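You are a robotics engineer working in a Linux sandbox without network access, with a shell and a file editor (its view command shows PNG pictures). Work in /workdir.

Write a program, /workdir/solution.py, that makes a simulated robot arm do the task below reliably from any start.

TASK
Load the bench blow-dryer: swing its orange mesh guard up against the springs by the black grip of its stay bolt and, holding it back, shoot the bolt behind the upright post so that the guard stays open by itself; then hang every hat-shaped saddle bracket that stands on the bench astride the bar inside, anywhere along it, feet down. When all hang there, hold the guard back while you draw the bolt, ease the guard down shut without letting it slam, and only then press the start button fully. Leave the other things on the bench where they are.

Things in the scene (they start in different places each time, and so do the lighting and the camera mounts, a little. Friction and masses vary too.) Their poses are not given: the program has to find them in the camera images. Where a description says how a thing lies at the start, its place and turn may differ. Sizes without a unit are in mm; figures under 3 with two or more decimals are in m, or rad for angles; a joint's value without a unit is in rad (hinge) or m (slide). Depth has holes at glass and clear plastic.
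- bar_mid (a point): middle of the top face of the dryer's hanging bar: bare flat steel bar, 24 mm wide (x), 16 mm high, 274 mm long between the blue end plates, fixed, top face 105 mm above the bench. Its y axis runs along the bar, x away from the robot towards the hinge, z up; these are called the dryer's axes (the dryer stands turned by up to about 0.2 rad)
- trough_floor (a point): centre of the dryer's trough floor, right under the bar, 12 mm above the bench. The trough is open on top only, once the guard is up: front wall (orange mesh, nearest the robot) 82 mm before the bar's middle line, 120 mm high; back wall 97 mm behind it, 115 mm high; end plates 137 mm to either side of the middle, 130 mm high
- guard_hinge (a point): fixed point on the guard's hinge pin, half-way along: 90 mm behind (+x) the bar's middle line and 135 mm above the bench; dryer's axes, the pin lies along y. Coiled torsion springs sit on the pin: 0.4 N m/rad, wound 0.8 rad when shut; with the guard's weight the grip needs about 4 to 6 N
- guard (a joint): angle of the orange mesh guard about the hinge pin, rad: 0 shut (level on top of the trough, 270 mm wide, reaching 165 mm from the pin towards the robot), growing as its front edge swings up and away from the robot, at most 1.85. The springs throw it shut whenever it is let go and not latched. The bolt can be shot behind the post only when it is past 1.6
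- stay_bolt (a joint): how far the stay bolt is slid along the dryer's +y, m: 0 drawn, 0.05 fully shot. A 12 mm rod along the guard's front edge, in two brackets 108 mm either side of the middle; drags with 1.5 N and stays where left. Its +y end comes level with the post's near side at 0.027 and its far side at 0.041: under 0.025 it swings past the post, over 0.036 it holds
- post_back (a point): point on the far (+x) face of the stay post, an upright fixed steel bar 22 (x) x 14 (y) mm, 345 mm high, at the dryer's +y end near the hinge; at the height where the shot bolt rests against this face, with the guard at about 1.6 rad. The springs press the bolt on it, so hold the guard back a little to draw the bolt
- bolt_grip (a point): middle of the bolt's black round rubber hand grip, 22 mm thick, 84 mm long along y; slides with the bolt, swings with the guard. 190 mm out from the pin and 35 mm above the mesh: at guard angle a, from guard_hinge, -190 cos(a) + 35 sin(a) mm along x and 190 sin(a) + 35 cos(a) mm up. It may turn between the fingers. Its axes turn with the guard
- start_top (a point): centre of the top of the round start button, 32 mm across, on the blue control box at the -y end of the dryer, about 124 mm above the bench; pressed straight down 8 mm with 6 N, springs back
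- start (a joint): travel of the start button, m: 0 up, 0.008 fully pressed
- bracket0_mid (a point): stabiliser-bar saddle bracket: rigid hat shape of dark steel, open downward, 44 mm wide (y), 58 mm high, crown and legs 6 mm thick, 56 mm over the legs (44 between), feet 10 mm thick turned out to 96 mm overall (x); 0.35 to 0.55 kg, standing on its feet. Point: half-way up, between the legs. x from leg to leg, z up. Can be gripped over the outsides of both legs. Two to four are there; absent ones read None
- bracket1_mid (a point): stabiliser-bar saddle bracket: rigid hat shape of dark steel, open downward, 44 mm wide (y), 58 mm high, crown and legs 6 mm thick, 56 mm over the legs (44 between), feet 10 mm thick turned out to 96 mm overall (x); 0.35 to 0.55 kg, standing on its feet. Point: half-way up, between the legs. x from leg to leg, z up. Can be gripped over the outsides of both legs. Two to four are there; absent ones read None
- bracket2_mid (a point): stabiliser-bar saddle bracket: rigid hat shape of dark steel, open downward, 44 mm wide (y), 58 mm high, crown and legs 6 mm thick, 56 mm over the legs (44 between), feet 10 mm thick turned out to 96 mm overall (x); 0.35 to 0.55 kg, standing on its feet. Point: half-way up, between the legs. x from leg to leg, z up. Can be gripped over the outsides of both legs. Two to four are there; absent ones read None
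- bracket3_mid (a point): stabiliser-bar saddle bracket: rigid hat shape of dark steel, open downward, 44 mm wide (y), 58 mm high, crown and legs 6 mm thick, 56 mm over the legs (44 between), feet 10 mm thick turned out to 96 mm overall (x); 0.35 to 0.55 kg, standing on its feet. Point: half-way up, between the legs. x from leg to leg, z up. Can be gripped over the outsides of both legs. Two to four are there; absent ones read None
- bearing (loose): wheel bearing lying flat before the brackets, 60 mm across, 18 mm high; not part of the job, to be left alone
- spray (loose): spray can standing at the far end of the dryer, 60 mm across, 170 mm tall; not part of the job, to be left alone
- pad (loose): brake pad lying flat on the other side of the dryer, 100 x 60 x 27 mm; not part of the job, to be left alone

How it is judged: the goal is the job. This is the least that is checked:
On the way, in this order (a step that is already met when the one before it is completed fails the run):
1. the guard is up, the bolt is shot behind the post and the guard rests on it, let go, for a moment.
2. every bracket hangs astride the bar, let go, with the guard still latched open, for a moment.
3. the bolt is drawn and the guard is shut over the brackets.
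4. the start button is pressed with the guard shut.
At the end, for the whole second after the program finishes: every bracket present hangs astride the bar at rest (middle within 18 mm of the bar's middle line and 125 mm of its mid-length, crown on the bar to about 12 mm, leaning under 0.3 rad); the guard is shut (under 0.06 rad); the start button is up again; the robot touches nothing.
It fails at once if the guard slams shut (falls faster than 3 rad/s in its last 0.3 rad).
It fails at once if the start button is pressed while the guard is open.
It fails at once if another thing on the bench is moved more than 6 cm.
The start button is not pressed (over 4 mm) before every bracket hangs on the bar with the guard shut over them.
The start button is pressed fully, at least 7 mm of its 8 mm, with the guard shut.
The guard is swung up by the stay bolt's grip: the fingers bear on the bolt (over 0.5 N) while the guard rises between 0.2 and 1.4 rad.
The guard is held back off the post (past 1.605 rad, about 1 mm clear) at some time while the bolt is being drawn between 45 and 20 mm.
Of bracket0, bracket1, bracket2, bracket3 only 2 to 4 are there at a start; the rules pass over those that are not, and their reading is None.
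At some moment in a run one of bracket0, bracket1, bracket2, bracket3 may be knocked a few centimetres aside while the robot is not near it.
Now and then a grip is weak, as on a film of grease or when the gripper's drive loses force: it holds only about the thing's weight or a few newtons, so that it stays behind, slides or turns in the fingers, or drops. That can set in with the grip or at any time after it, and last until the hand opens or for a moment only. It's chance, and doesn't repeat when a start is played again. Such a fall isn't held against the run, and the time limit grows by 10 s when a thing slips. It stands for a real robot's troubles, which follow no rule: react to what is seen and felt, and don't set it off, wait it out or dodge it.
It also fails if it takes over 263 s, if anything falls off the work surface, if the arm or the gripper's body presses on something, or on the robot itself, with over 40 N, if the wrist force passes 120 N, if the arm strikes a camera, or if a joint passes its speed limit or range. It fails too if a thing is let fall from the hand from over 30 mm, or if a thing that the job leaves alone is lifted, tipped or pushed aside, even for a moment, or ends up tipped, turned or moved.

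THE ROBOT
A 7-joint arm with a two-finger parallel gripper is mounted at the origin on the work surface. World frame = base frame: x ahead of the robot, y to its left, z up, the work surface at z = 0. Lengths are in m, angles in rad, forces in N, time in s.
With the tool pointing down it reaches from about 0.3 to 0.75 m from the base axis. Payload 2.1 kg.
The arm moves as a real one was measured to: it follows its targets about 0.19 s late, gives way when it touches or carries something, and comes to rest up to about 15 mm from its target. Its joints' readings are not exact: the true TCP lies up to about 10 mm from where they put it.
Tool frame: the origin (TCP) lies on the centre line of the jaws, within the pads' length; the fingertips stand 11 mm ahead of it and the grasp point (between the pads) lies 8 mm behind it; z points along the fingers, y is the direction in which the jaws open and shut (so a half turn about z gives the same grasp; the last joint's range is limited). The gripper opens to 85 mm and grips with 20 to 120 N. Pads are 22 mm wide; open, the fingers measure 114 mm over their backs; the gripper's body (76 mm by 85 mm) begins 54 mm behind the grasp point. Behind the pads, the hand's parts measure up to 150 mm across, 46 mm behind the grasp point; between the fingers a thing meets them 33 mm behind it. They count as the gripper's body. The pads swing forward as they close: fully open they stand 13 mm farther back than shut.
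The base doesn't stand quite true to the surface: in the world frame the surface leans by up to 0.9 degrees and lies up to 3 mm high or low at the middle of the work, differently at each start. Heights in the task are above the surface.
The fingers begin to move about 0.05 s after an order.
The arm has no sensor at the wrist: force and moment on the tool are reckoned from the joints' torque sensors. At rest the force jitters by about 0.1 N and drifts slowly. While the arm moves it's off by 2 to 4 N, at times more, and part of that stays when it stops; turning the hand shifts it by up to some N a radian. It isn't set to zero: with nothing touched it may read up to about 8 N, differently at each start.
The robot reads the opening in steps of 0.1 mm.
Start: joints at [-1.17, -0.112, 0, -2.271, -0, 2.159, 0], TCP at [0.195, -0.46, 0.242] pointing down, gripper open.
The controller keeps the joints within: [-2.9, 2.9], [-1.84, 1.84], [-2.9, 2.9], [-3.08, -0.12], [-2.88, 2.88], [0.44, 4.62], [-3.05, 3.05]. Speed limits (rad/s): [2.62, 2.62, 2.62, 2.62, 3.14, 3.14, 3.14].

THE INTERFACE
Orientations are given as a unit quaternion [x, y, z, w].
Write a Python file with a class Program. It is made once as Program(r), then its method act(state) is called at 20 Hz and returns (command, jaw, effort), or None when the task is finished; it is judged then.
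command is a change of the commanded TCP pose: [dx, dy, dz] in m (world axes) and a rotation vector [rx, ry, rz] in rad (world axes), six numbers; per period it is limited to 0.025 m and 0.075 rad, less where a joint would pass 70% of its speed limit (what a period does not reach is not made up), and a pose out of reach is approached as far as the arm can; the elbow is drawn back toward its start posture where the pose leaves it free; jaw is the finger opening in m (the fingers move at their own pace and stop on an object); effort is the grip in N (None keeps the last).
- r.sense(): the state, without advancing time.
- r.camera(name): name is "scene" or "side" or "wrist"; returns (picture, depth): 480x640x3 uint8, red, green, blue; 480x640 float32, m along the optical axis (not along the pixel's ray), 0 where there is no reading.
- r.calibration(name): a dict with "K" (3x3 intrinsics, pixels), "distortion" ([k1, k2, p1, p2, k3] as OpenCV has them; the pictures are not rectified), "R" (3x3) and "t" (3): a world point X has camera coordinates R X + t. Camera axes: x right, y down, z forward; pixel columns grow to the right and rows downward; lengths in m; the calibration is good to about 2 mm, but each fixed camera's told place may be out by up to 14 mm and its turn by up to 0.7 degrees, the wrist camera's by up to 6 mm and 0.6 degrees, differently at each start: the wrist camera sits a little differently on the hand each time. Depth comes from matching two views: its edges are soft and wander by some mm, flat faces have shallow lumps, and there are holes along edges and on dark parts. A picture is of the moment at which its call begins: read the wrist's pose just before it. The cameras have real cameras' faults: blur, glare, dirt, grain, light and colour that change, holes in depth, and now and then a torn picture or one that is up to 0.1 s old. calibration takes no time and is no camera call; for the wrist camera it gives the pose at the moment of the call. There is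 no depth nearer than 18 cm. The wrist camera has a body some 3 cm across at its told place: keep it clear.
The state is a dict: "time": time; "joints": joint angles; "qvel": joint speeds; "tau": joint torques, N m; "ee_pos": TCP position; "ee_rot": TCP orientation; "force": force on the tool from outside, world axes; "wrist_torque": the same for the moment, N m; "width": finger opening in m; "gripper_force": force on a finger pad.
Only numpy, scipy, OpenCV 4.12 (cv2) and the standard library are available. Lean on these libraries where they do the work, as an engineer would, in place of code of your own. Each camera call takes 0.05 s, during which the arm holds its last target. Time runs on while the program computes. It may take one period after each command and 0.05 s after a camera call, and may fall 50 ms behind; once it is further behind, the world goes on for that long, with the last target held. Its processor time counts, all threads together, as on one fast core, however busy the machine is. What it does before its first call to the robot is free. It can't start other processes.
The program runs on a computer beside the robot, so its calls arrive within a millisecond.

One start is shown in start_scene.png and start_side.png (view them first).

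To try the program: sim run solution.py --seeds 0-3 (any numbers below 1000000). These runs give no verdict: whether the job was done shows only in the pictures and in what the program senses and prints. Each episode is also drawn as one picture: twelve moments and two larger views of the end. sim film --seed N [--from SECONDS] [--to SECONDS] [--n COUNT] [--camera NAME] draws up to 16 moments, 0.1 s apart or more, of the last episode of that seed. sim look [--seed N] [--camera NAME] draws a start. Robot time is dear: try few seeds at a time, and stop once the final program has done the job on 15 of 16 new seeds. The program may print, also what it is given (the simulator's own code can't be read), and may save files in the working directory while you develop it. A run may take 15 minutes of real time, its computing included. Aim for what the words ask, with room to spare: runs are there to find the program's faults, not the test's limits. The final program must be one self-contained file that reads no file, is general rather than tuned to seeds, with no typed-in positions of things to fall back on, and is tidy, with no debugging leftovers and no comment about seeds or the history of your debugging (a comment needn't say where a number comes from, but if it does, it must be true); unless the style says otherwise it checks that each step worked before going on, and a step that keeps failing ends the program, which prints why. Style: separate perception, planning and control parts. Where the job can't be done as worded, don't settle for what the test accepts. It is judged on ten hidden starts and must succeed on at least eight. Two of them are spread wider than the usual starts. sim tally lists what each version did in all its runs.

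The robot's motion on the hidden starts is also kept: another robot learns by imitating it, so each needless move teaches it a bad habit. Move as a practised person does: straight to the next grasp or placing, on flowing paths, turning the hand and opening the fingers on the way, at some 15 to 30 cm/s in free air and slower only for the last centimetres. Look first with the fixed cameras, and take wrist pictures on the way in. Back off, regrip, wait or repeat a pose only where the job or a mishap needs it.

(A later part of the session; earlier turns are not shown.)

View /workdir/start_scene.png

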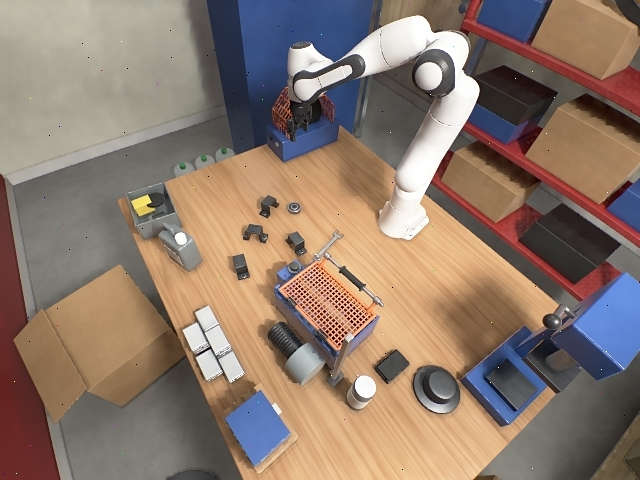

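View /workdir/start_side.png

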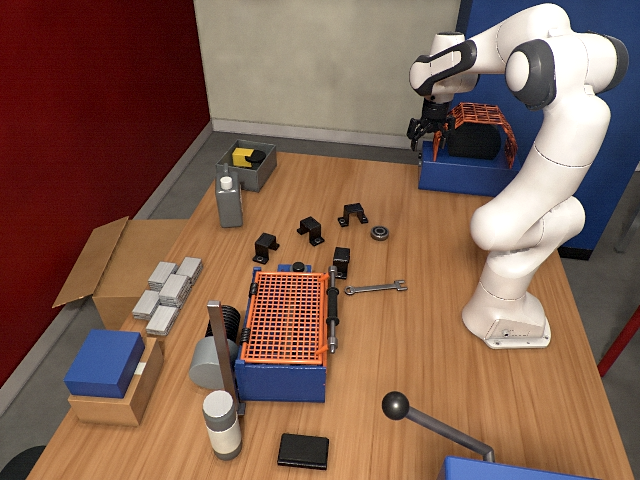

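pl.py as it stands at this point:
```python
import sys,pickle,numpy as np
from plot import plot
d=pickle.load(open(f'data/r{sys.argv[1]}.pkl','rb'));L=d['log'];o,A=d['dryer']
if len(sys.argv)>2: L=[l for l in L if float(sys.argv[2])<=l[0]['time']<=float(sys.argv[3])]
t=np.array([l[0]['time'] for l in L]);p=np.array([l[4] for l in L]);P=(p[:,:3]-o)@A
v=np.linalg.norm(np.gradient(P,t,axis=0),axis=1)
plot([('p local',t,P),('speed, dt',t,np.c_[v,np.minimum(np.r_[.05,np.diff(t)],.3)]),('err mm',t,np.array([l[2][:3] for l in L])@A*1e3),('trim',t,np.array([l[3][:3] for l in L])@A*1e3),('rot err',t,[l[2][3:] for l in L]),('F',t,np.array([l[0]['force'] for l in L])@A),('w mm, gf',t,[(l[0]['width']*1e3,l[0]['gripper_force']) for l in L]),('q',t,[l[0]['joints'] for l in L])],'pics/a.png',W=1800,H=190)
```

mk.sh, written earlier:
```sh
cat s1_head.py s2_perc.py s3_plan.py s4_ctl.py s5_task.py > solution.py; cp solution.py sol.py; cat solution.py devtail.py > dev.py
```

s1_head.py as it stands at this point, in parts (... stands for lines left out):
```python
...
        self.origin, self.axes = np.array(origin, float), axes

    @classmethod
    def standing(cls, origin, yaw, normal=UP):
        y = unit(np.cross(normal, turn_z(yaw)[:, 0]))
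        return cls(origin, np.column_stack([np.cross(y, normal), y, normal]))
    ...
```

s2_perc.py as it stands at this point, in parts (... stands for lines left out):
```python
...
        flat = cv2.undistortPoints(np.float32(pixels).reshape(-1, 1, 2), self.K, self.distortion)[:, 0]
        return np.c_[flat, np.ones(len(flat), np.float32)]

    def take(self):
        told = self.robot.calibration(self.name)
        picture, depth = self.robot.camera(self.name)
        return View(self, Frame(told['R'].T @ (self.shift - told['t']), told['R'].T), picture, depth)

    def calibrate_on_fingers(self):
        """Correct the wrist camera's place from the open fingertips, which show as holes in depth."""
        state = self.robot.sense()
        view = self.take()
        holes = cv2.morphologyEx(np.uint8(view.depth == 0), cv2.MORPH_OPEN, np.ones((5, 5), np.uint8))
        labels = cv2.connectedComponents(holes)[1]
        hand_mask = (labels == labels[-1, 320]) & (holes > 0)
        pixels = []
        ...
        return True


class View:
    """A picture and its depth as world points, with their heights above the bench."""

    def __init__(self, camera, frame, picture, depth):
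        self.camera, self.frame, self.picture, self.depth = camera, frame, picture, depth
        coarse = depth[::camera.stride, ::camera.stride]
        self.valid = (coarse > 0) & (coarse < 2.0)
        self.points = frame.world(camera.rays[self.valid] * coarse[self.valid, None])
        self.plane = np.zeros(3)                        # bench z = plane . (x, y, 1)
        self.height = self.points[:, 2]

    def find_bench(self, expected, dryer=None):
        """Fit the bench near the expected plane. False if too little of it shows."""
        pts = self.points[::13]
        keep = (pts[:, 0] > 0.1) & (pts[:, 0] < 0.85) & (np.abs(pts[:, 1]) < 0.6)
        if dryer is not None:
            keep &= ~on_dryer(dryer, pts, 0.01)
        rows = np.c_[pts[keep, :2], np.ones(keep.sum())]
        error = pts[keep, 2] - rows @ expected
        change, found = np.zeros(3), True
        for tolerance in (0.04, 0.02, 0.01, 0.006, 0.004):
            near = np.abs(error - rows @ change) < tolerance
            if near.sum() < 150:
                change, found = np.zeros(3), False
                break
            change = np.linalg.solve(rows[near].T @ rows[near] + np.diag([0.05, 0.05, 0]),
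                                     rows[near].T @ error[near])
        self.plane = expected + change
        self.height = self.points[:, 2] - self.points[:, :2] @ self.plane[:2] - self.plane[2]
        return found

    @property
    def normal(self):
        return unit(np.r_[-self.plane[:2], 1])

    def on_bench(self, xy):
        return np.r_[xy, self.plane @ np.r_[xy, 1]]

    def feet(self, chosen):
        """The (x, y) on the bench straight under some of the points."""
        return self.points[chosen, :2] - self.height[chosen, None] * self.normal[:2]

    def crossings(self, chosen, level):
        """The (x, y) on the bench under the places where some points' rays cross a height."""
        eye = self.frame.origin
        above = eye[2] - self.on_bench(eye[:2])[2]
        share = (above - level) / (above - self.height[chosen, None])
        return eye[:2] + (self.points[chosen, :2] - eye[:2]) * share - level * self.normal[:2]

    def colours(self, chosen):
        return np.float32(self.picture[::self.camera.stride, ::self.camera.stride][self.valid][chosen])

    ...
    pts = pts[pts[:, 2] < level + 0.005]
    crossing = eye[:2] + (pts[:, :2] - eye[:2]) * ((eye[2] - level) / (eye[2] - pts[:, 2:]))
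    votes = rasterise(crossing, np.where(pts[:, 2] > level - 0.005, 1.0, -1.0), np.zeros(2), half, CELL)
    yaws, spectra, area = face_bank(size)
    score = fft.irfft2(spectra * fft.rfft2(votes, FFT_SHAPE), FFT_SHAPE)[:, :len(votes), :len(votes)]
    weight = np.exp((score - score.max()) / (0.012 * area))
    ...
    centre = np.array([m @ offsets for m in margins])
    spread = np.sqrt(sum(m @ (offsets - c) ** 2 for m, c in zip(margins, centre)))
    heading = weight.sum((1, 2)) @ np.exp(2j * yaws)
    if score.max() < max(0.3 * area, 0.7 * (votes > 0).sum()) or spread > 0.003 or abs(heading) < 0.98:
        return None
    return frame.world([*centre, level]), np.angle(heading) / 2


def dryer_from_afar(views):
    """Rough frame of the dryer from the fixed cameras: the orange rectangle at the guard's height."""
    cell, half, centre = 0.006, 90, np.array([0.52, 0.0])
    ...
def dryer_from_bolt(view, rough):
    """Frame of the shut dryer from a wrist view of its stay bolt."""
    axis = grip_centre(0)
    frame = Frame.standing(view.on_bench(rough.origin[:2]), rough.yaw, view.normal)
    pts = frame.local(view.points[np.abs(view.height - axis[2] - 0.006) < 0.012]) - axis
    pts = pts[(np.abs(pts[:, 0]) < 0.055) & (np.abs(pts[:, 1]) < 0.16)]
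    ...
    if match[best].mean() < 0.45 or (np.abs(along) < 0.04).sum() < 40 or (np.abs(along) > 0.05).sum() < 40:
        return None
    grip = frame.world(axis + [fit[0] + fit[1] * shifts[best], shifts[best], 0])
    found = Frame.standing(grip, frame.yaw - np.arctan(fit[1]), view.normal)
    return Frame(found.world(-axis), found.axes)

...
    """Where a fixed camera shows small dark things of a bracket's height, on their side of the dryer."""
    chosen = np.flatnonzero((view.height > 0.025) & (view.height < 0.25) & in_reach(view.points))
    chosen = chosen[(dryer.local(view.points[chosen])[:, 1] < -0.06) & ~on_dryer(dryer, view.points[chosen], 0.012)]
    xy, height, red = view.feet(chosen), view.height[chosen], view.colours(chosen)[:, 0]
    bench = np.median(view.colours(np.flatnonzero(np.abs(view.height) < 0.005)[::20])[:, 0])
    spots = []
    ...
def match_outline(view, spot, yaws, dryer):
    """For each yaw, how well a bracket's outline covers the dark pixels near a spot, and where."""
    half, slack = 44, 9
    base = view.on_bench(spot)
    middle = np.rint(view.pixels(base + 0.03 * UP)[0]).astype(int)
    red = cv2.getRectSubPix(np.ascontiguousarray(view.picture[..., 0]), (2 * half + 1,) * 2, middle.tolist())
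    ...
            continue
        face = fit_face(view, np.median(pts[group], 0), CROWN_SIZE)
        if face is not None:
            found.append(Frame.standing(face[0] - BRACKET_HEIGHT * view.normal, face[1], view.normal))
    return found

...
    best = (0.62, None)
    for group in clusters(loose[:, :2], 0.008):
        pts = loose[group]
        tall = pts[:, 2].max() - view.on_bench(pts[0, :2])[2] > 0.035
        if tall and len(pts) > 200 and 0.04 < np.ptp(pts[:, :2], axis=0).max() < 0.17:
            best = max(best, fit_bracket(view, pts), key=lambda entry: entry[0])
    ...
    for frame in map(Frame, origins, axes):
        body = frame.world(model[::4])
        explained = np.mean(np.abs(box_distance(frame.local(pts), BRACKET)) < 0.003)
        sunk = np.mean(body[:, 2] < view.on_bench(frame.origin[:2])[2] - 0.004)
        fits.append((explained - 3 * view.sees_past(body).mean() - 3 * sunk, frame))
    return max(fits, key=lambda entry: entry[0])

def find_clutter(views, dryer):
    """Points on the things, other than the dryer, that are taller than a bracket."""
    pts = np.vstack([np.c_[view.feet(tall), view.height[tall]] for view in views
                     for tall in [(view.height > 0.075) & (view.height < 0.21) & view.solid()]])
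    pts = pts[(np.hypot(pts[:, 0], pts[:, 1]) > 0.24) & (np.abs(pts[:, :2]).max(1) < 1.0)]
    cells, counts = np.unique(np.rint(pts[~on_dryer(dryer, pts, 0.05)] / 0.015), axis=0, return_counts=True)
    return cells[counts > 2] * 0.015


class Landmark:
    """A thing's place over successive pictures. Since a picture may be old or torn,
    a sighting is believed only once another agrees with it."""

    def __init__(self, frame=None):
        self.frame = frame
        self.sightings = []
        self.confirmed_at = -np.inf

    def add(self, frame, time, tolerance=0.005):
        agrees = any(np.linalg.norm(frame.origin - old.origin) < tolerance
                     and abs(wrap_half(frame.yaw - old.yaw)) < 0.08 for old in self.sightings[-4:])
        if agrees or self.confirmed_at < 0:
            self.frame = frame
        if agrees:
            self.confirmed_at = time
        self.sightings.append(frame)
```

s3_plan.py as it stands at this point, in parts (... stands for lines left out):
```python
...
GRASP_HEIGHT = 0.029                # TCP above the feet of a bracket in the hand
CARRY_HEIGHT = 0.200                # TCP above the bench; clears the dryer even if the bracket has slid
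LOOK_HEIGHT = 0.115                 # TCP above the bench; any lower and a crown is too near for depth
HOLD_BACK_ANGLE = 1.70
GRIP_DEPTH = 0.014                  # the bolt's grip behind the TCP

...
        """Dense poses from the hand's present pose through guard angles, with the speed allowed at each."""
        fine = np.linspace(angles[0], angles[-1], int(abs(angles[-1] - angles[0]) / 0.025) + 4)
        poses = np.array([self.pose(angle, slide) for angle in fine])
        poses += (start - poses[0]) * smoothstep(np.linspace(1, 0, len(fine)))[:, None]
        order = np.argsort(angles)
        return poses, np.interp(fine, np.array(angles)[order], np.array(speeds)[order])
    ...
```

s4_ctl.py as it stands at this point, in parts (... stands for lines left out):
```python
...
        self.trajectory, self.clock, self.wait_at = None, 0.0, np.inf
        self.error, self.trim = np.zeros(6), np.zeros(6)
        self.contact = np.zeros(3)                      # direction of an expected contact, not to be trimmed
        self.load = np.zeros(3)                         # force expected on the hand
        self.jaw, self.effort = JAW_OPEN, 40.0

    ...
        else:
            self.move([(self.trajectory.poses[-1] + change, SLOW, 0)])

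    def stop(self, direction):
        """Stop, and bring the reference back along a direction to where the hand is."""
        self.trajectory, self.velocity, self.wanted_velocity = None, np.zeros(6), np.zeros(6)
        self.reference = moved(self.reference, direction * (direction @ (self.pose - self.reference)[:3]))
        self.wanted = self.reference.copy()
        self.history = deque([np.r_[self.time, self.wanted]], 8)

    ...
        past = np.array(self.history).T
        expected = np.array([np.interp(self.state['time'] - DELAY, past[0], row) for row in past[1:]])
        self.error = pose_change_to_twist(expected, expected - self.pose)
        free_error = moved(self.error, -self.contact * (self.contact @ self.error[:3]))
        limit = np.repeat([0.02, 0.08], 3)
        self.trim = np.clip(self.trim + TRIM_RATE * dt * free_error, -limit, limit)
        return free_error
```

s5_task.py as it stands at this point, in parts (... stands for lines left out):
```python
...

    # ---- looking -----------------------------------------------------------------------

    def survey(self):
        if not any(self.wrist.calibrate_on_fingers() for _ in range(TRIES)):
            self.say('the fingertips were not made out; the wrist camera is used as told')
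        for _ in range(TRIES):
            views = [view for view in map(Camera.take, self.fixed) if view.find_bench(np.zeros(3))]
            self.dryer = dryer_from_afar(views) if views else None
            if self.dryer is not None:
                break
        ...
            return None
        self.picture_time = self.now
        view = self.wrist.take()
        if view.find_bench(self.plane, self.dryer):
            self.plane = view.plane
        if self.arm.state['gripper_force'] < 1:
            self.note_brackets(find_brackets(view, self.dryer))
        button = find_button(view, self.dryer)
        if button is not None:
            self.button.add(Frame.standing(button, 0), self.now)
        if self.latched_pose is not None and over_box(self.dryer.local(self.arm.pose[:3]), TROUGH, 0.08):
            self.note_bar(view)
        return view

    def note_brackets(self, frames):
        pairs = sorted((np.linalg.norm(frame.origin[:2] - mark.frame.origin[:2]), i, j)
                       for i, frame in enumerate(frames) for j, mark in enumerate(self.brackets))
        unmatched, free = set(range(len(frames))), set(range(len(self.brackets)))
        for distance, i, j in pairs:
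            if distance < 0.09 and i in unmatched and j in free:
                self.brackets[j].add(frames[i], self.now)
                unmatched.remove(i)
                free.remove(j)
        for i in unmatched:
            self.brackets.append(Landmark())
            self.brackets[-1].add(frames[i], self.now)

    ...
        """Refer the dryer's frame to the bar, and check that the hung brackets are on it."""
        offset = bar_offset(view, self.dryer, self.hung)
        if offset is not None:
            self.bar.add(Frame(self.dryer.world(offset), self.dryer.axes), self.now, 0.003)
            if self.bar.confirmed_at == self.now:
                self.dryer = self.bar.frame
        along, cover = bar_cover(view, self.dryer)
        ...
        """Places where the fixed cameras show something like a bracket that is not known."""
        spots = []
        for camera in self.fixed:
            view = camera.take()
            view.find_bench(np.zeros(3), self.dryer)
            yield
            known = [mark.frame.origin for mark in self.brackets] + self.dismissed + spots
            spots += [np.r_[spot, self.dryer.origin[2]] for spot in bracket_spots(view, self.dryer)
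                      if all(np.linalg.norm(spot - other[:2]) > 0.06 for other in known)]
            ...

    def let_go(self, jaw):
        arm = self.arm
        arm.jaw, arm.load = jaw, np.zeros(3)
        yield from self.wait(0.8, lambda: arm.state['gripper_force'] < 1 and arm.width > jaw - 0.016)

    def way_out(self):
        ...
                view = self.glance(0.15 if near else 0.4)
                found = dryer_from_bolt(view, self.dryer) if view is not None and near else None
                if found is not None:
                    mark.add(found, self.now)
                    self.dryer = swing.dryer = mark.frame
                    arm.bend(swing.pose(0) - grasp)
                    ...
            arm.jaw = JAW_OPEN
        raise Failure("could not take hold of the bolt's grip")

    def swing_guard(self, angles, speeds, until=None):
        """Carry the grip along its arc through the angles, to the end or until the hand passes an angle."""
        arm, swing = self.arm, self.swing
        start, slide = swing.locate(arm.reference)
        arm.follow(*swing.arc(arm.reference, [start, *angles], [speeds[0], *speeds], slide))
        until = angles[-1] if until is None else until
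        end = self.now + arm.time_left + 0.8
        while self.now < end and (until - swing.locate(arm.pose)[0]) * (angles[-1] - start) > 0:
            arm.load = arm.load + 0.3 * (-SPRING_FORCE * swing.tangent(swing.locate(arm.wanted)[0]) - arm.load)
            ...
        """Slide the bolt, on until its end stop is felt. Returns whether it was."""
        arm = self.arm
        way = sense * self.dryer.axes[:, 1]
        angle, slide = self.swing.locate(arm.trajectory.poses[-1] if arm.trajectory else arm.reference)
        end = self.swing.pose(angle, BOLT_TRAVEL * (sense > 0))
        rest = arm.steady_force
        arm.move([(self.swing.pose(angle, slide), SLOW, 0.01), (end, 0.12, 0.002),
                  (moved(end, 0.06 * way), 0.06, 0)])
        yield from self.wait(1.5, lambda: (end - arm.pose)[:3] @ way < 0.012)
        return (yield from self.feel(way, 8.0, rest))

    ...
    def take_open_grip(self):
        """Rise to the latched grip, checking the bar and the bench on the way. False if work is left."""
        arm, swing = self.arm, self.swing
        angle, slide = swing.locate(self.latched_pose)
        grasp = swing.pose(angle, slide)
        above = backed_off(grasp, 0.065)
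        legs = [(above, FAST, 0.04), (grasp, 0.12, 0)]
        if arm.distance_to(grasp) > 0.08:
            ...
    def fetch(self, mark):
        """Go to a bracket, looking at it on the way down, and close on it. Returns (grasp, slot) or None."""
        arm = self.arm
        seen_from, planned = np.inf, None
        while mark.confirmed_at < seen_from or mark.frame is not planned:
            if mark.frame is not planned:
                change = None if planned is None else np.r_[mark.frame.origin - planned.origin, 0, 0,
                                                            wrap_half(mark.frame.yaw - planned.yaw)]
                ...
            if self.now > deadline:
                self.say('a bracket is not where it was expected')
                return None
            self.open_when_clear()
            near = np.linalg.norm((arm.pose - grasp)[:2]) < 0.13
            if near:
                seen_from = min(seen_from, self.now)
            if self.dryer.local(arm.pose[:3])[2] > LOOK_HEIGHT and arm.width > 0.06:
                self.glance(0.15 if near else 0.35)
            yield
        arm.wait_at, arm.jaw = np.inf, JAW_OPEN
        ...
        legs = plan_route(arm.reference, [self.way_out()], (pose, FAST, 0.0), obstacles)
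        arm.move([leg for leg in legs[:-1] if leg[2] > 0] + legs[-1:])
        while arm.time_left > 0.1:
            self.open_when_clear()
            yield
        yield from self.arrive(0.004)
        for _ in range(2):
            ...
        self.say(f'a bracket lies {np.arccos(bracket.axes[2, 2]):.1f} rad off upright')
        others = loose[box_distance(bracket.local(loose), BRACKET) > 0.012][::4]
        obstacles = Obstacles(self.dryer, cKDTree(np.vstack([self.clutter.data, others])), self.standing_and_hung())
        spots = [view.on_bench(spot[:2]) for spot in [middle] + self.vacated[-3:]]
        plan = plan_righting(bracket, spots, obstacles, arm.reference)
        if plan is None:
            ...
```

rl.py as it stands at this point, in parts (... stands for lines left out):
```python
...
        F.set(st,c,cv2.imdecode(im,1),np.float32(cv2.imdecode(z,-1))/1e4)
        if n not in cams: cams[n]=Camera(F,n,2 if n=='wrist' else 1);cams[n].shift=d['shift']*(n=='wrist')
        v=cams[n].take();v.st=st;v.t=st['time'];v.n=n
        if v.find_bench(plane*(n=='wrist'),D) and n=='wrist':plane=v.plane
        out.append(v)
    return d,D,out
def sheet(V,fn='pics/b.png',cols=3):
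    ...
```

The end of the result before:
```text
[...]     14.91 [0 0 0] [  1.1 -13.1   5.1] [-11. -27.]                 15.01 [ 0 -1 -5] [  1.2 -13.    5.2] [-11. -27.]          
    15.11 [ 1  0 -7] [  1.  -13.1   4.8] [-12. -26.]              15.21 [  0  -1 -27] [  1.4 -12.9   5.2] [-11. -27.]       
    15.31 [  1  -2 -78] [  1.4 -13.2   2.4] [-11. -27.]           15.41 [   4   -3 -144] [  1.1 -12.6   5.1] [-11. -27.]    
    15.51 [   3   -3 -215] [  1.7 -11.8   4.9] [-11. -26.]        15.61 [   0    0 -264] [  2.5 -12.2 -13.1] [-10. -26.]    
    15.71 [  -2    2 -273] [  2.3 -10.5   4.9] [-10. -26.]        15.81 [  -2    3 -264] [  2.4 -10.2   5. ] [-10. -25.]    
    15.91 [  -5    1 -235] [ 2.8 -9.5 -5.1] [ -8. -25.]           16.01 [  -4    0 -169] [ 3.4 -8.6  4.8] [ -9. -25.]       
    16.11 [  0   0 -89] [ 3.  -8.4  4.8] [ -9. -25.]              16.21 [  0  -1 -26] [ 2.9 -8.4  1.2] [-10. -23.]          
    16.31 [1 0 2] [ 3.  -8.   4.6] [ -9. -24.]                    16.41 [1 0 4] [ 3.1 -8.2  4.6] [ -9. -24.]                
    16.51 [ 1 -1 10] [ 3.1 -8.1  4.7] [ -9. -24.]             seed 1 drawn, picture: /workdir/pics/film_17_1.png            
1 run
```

```bash
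cd /workdir; cat > ed.py <<'E'
class F:
    def __init__(s,fn): s.fn=fn;s.s=open(fn).read()
    def __enter__(s): return s
    def __exit__(s,t,*a):
        if t is None: open(s.fn,'w').write(s.s)
    def rep(s,a,b):
        assert a in s.s,a
        s.s=s.s.replace(a,b)
    def between(s,a,b,new):
        i=s.s.index(a);j=s.s.index(b,i) if b else len(s.s)
        s.s=s.s[:i]+new+s.s[j:]
E
python3 - <<'E'
from ed import F
with F('s1_head.py') as f:
    f.between("    def standing(cls","    @property",'''    def standing(cls, origin, yaw):
        return cls(origin, turn_z(yaw))

''')
with F('s2_perc.py') as f:
    f.between("    def take(self)","    def calibrate_on",'''    def take(self):
        state, told = self.robot.sense(), self.robot.calibration(self.name)
        picture, depth = self.robot.camera(self.name)
        return View(self, Frame(told['R'].T @ (self.shift - told['t']), told['R'].T), picture, depth, state)

''')
    f.rep('''        state = self.robot.sense()
        view = self.take()
''','''        view = self.take()
        state = view.state
''')
    f.between("class View","    def colours",'''class View:
    """A picture and its depth as world points, with their heights above the bench."""

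    def __init__(self, camera, frame, picture, depth, state):
        self.camera, self.frame, self.picture, self.depth, self.state = camera, frame, picture, depth, state
        coarse = depth[::camera.stride, ::camera.stride]
        self.valid = (coarse > 0) & (coarse < 2.0)
        self.points = frame.world(camera.rays[self.valid] * coarse[self.valid, None])
        self.bench = 0.0
        self.height = self.points[:, 2]

    def find_bench(self, expected, dryer=None):
        """The bench's plane, z = plane . (x, y, 1), near an expected one. None if too little of it shows."""
        pts = self.points[::13]
        keep = (pts[:, 0] > 0.1) & (pts[:, 0] < 0.85) & (np.abs(pts[:, 1]) < 0.6)
        if dryer is not None:
            keep &= ~on_dryer(dryer, pts, 0.02)
        rows = np.c_[pts[keep, :2], np.ones(keep.sum())]
        error = pts[keep, 2] - rows @ expected
        change = np.zeros(3)
        for tolerance in (0.04, 0.02, 0.01, 0.006, 0.004):
            near = np.abs(error - rows @ change) < tolerance
            if near.sum() < 150:
                return None
            change = np.linalg.solve(rows[near].T @ rows[near] + np.diag([0.05, 0.05, 0]),
                                     rows[near].T @ error[near])
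        return expected + change

    def level(self, plane, pivot):
        """Turn the view about a point so that the bench is level: most of its seeming tilt is the camera's."""
        normal = unit(np.r_[-plane[:2], 1])
        turn = Rotation.from_rotvec(np.cross(normal, UP)).as_matrix()
        self.frame = Frame(pivot + turn @ (self.frame.origin - pivot), turn @ self.frame.axes)
        self.points = (self.points - pivot) @ turn.T + pivot
        self.bench = plane @ np.r_[pivot[:2], 1]
        self.height = self.points[:, 2] - self.bench

    def drift(self, point):
        """The correction (x, y, z, yaw) to a thing seen from the wrist, per second of the picture's age."""
        twist = point_jacobian(link_frames(self.state['joints'][None]), TOOL_LENGTH)[1][0] @ self.state['qvel']
        return -np.r_[twist[:3] + twist[5] * np.cross(UP, point - self.state['ee_pos']), twist[5]]

    def crossings(self, chosen, height):
        """The (x, y) at which some points' rays cross a height above the bench."""
        eye = self.frame.origin
        share = (eye[2] - self.bench - height) / (eye[2] - self.points[chosen, 2:])
        return eye[:2] + (self.points[chosen, :2] - eye[:2]) * share

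''')
    f.between("    half = 30\n    frame","    yaws, spectra",'''    half = 30
    near = np.flatnonzero(np.abs(view.points[:, :2] - guess[:2]).max(1) < 0.16)
    offset = view.points[near] - guess
    core = near[(np.hypot(offset[:, 0], offset[:, 1]) < 0.4 * min(size)) & (np.abs(offset[:, 2]) < 0.008)]
    if len(core) < 15:
        return None
    level = np.median(view.height[core])
    near = near[view.height[near] < level + 0.005]
    votes = rasterise(view.crossings(near, level), np.where(view.height[near] > level - 0.005, 1.0, -1.0),
                      guess[:2], half, CELL)
''')
    f.between("    if score.max() < max(0.3","def dryer_from_afar",'''    around = np.hypot(offsets[:, None] - centre[0], offsets - centre[1]) < np.linalg.norm(size) / 2 + 0.008
    if score.max() < max(0.3 * area, 0.75 * (votes[around] > 0).sum()) or spread > 0.003 or abs(heading) < 0.98:
        return None
    return np.r_[guess[:2] + centre, view.bench + level], np.angle(heading) / 2


''')
    f.rep("Frame.standing(view.on_bench(rough.origin[:2]), rough.yaw, view.normal)","Frame.standing([*rough.origin[:2], view.bench], rough.yaw)")
    f.rep("np.arctan(fit[1]), view.normal)","np.arctan(fit[1]))")
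    f.rep("view.feet(chosen), view.height[chosen], view.col","view.points[chosen, :2], view.height[chosen], view.col")
    f.rep("base = view.on_bench(spot)","base = np.r_[spot, view.bench]")
    f.rep("BRACKET_HEIGHT * view.normal, face[1], view.normal)","BRACKET_HEIGHT * UP, face[1])")
    f.rep("view.on_bench(pts[0, :2])[2]","view.bench")
    f.rep("view.on_bench(frame.origin[:2])[2]","view.bench")
    f.rep("np.c_[view.feet(tall), view.height[tall]] for view in views\n                     for tall in [(view.height > 0.075) & (view.height < 0.21) & view.solid()]])","(view.points - view.bench * UP)[(view.height > 0.075) & (view.height < 0.21) & view.solid()]\n                     for view in views])")
    f.between("class Landmark",None,'''class Landmark:
    """A thing's place from successive wrist pictures.

    A picture may be a frame or two old, which shifts what it shows by the hand's motion. The place
    is the one that best explains the last sightings at some ages; it is confirmed when little doubt is left.
    """
    AGES, CHANCES = np.array([0, 0.04, 0.072]), np.array([0.6, 0.22, 0.18])
    SCALE = np.array([1, 1, 0.7, 0.06])                 # weights of x, y, z and yaw in a distance

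    def __init__(self, frame=None):
        self.frame = frame
        self.sightings = deque(maxlen=6)
        self.confirmed_at = -np.inf

    def add(self, frame, drift, time):
        self.sightings.append((time, np.r_[frame.origin, frame.yaw] + self.AGES[:, None] * drift))
        times, places = map(np.array, zip(*self.sightings))
        places[..., 3] = frame.yaw + wrap_half(places[..., 3] - frame.yaw)
        recent = (times > time - 1.0)[:, None]
        guesses = places[-2:].reshape(-1, 4)
        apart = np.linalg.norm((guesses[:, None, None] - places) * self.SCALE, axis=-1)
        fits = self.CHANCES * np.exp(-0.5 * (apart / np.where(recent, 0.0025, 0.005)) ** 2)
        belief = (fits.sum(2) + np.where(recent[:, 0], 0.005, 0.3)).prod(1)
        best = belief.argmax()
        alike = np.linalg.norm(((guesses - guesses[best]) * self.SCALE)[:, [0, 1, 3]], axis=1) < 0.005
        support = fits[best].sum(1) > 0.04
        confirmed = support[-1] and support.sum() >= 2 and belief[alike].sum() > 0.93 * belief.sum()
        if confirmed:
            self.confirmed_at = time
        if support[-1] and (support.sum() >= 2 or self.confirmed_at < 0):
            weights = (fits[best] * 0.4 ** np.arange(len(times))[::-1, None]).ravel()
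            place = np.average(places.reshape(-1, 4), 0, weights)
            self.frame = Frame.standing(place[:3], place[3])


''')
with F('s3_plan.py') as f:
    f.rep("poses += (start - poses[0]) * smoothstep(np.linspace(1, 0, len(fine)))[:, None]","poses += (start - poses[0]) * (1 - smoothstep(np.abs(fine - fine[0]) / 1.5))[:, None]")
    f.rep("HOLD_BACK_ANGLE = 1.70","HOLD_BACK_ANGLE = 1.71")
with F('s4_ctl.py') as f:
    f.rep("        self.load = np.zeros(3) ","        self.tethered = False                           # holding the guard: errors are left to the arm's give\n        self.load = np.zeros(3) ")
    f.rep("self.contact @ self.error[:3]))\n","self.contact @ self.error[:3])) * (not self.tethered)\n")
    f.between("    def stop(self","        self.wanted = self.reference.copy()",'''    def stop(self, direction=None):
        """Stop, and bring the reference back to where the hand is: wholly, or along a direction."""
        self.trajectory, self.velocity, self.wanted_velocity = None, np.zeros(6), np.zeros(6)
        lag = (self.pose - self.reference)[:3]
        self.reference = moved(self.reference, lag if direction is None else direction * (direction @ lag))
''')
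with F('s5_task.py') as f:
    f.rep('''            views = [view for view in map(Camera.take, self.fixed) if view.find_bench(np.zeros(3))]
''','''            views = [view for view in map(self.fixed_view, self.fixed) if view is not None]
''')
    f.rep('''    def survey(self):''','''    def fixed_view(self, camera):
        view = camera.take()
        plane = view.find_bench(np.zeros(3), self.dryer)
        if plane is None:
            return None
        view.level(plane, np.array([0.5, 0, 0]))
        return view

    def survey(self):''')
    f.rep('''        if view.find_bench(self.plane, self.dryer):
            self.plane = view.plane
''','''        plane = view.find_bench(self.plane, self.dryer)
        self.plane = self.plane if plane is None else plane
        view.level(self.plane, view.state['ee_pos'])
''')
    f.rep("self.note_brackets(find_brackets(view, self.dryer))","self.note_brackets(view)")
    f.rep("def note_brackets(self, frames):\n","def note_brackets(self, view):\n        frames = find_brackets(view, self.dryer)\n")
    f.rep("Frame.standing(button, 0), self.now)","Frame.standing(button, 0), view.drift(button) * [1, 1, 1, 0], self.now)")
    f.rep("add(frames[i], self.now)","add(frames[i], view.drift(frames[i].origin), self.now)")
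    f.rep('''            self.bar.add(Frame(self.dryer.world(offset), self.dryer.axes), self.now, 0.003)
''','''            along = self.dryer.axes[:, 1]
            drift = view.drift(view.frame.origin)[:3]
            self.bar.add(Frame(self.dryer.world(offset), self.dryer.axes), np.r_[drift - along * (along @ drift), 0],
                         self.now)
''')
    f.rep('''            view = camera.take()
            view.find_bench(np.zeros(3), self.dryer)
            yield
''','''            view = self.fixed_view(camera)
            yield
            if view is None:
                continue
''')
    f.rep("mark.add(found, self.now)","mark.add(found, view.drift(found.origin), self.now)")
    f.rep("view.on_bench(spot[:2])","np.r_[spot[:2], view.bench]")
    f.rep("        arm.jaw, arm.load = jaw, np.zeros(3)\n","        if arm.tethered:\n            arm.stop()\n        arm.jaw, arm.load, arm.tethered = jaw, np.zeros(3), False\n")
    f.rep("        until = angles[-1] if until is None else until\n","        arm.tethered = True\n")
    f.rep("speeds, until=None):","speeds, until):")
    f.rep("through the angles, to the end or until the hand passes an angle.","through some angles. Returns, still moving, once the hand passes one.")
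    f.between("        angle, slide = self.swing.locate(arm.trajectory","        yield from self.wait(1.5",'''        start = arm.reference if arm.trajectory is None else arm.trajectory.poses[-1]
        end = moved(start, (BOLT_TRAVEL * (sense > 0) - self.swing.locate(start)[1]) * self.dryer.axes[:, 1])
        rest = arm.steady_force
        arm.move([(start, SLOW, 0.01), (end, 0.12, 0.002), (moved(end, 0.065 * way), 0.06, 0)])
''')
    f.rep('''        angle, slide = swing.locate(self.latched_pose)
        grasp = swing.pose(angle, slide)
''','''        angle, slide = swing.locate(self.latched_pose)
        grasp = np.r_[self.latched_pose[:3], swing.pose(angle)[3:]]
''')
    f.rep("        while mark.confirmed_at < seen_from or mark.frame is not planned:","        while mark.frame is not planned or mark.confirmed_at < seen_from or arm.pose[2] > look_level:")
    f.rep("        seen_from, planned = np.inf, None\n","        seen_from, planned = np.inf, None\n        look_level = mark.frame.origin[2] + LOOK_HEIGHT + 0.025\n")
    f.rep('''            self.open_when_clear()
            near = np.linalg.norm((arm.pose - grasp)[:2]) < 0.13
''','''            if mark.confirmed_at >= seen_from:
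                arm.wait_at = np.inf
            self.open_when_clear()
            near = np.linalg.norm((arm.pose - grasp)[:2]) < 0.11
''')
    f.rep("self.glance(0.15 if near else 0.35)","self.glance(0.2 if near else 0.35)")
with F('rl.py') as f:
    f.rep("        if v.find_bench(plane*(n=='wrist'),D) and n=='wrist':plane=v.plane\n","        p=v.find_bench(plane*(n=='wrist'),D);p=plane if p is None else p\n        if n=='wrist':plane=p\n        v.level(p,st['ee_pos'] if n=='wrist' else np.array([.5,0,0]))\n")
E
sh mk.sh; python3 rl.py 1 0 40 | grep -v 'bolt None btn None bar None \[\] \[\]';  sim run dev.py --seeds 0-1;python3 pl.py 2
```

View /workdir/pics/a.png

```text
1.26 [-299. -547.  247.] bolt None btn None bar None [array([-150., -547.,   -4.,  111.])] []
2.06 [-176. -364.  271.] bolt None btn None bar None [array([  61., -311.,   -1.,  -43.])] []
2.46 [-145. -258.  283.] bolt None btn [ -15. -165.  124.] bar None [array([  54., -317.,   -2.,  -44.])] []
2.86 [-134. -148.  294.] bolt None btn [ -16. -174.  123.] bar None [] []
3.01 [-133. -108.  298.] bolt [-2.  3.  1. 18.] btn [ -16. -174.  123.] bar [-3.   0.   3.1] [] []
3.16 [-132.  -72.  299.] bolt [-2.  3.  2. 18.] btn None bar None [] []
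3.31 [-128.  -39.  294.] bolt [-2.  4.  2. 17.] btn None bar None [] []
3.46 [-120.  -17.  280.] bolt [-1.  9. -3. 18.] btn None bar [-1.8  0.   0.3] [] []
10.51 [ 93. -54. 379.] bolt None btn None bar [ 0.8  0.  -0.2] [] []
10.86 [  80. -146.  364.] bolt None btn [ -10. -175.  122.] bar [ 0.9  0.  -1. ] [] []
11.11 [  73. -205.  334.] bolt None btn [ -10. -175.  121.] bar [ 0.9  0.  -1.6] [] []
11.26 [  67. -235.  309.] bolt None btn [ -13. -187.  109.] bar None [] []
11.41 [  64. -259.  281.] bolt None btn [ -10. -181.  113.] bar [ 1.7  0.  -9.7] [array([  55., -333.,  -13.,  -49.])] []
11.56 [  61. -283.  250.] bolt None btn [ -11. -177.  121.] bar [ 0.2  0.  -2.3] [array([  57., -326.,   -5.,  -45.])] []
11.71 [  57. -305.  216.] bolt None btn [ -11. -176.  121.] bar [ 0.2  0.  -2.5] [array([  57., -325.,   -5.,  -46.])] []
14.56 [ -10. -200.  189.] bolt None btn [ -18. -157.  123.] bar [-9.4  0.   0.2] [] []
14.76 [ -12. -153.  192.] bolt None btn None bar [-2.3  0.  -1.2] [] []
14.96 [  -7. -114.  188.] bolt None btn None bar [-1.5  0.  -1.2] [] []
17.11 [ -12. -122.  189.] bolt None btn [ -13. -173.  121.] bar None [] [-0.086]
17.46 [ -37. -202.  199.] bolt None btn [ -18. -184.  121.] bar None [] [-0.098]
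17.81 [ -67. -287.  196.] bolt None btn [ -25. -194.  121.] bar None [] []
18.41 [-113. -433.  194.] bolt None btn None bar None [array([-144., -544.,   -7.,  111.])] []
18.56 [-125. -472.  193.] bolt None btn None bar None [array([-147., -556.,   -7.,  113.])] []
18.71 [-136. -506.  191.] bolt None btn None bar None [array([-148., -556.,   -8.,  110.])] []
22.66 [ -25. -144.  195.] bolt None btn None bar None [] [-0.086]
22.86 [-14. -93. 196.] bolt None btn None bar [-1.6  0.  -0.2] [] []
23.06 [ -5. -52. 190.] bolt None btn None bar [ 0.1  0.  -2.6] [] []
24.96 [  1. -31. 176.] bolt None btn None bar None [] [-0.024]
25.16 [  0. -26. 226.] bolt None btn None bar [-1.6  0.  10.1] [] [-0.024]
25.36 [ -0. -17. 278.] bolt None btn None bar None [] [-0.026]
25.76 [ 17.   9. 374.] bolt None btn None bar None [] [-0.076 -0.024]
33.31 [  -5. -214.  231.] bolt None btn [ -13. -175.  121.] bar None [] []
33.41 [  -4. -216.  231.] bolt None btn [ -12. -176.  121.] bar None [] []
33.51 [  -3. -216.  231.] bolt None btn [ -13. -175.  121.] bar None [] []
33.61 [  -3. -216.  231.] bolt None btn [ -13. -175.  121.] bar None [] []
seed 0: ran (42.53 s, 0.53 s of it while the program computed)
  peaks (forces smoothed over 0.04 s; joint_speed as a share of its limit): {'wrist_N': 24.23, 'joint_speed': 0.39}
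  printed:
      0.1 s  found the dryer and 2 brackets
      8.2 s  the guard rests on the post at 1.58 rad
       landed True [3.4 2.6 3.9]
     16.3 s  bracket 1 hangs on the bar
       landed True [3.9 1.8 0. ]
     23.1 s  bracket 2 hangs on the bar
       landed True [ 2.9  2.3 -2.7]
     30.0 s  bracket 3 hangs on the bar
     34.6 s  the bolt is drawn
     37.5 s  the guard is down at -0.01 rad
       gaps [np.float64(0.0009379319593812441)]
     40.2 s  pressed the start button by 7 mm
     41.0 s  done, with 3 brackets hung
    log 3
seed 1: ran (42.93 s, 0.47 s of it while the program computed)
  peaks (forces smoothed over 0.04 s; joint_speed as a share of its limit): {'wrist_N': 21.88, 'joint_speed': 0.51}
  printed:
      0.1 s  found the dryer and 2 brackets
      8.8 s  the guard rests on the post at 1.59 rad
       landed True [ 2.9  1.5 -0.9]
     15.9 s  bracket 1 hangs on the bar
     20.3 s  a bracket is not where it was expected
       landed True [ 3.5  1.6 -1.4]
     30.4 s  bracket 2 hangs on the bar
     35.0 s  the bolt is drawn
     37.8 s  the guard is down at -0.02 rad
       gaps [np.float64(0.0015353694621133562)]
     40.5 s  pressed the start button by 9 mm
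     41.3 s  done, with 2 brackets hung
    log 2
seed 0 drawn, picture: /workdir/pics/film_19_0.png
seed 1 drawn, picture: /workdir/pics/film_19_1.png
2 run
```

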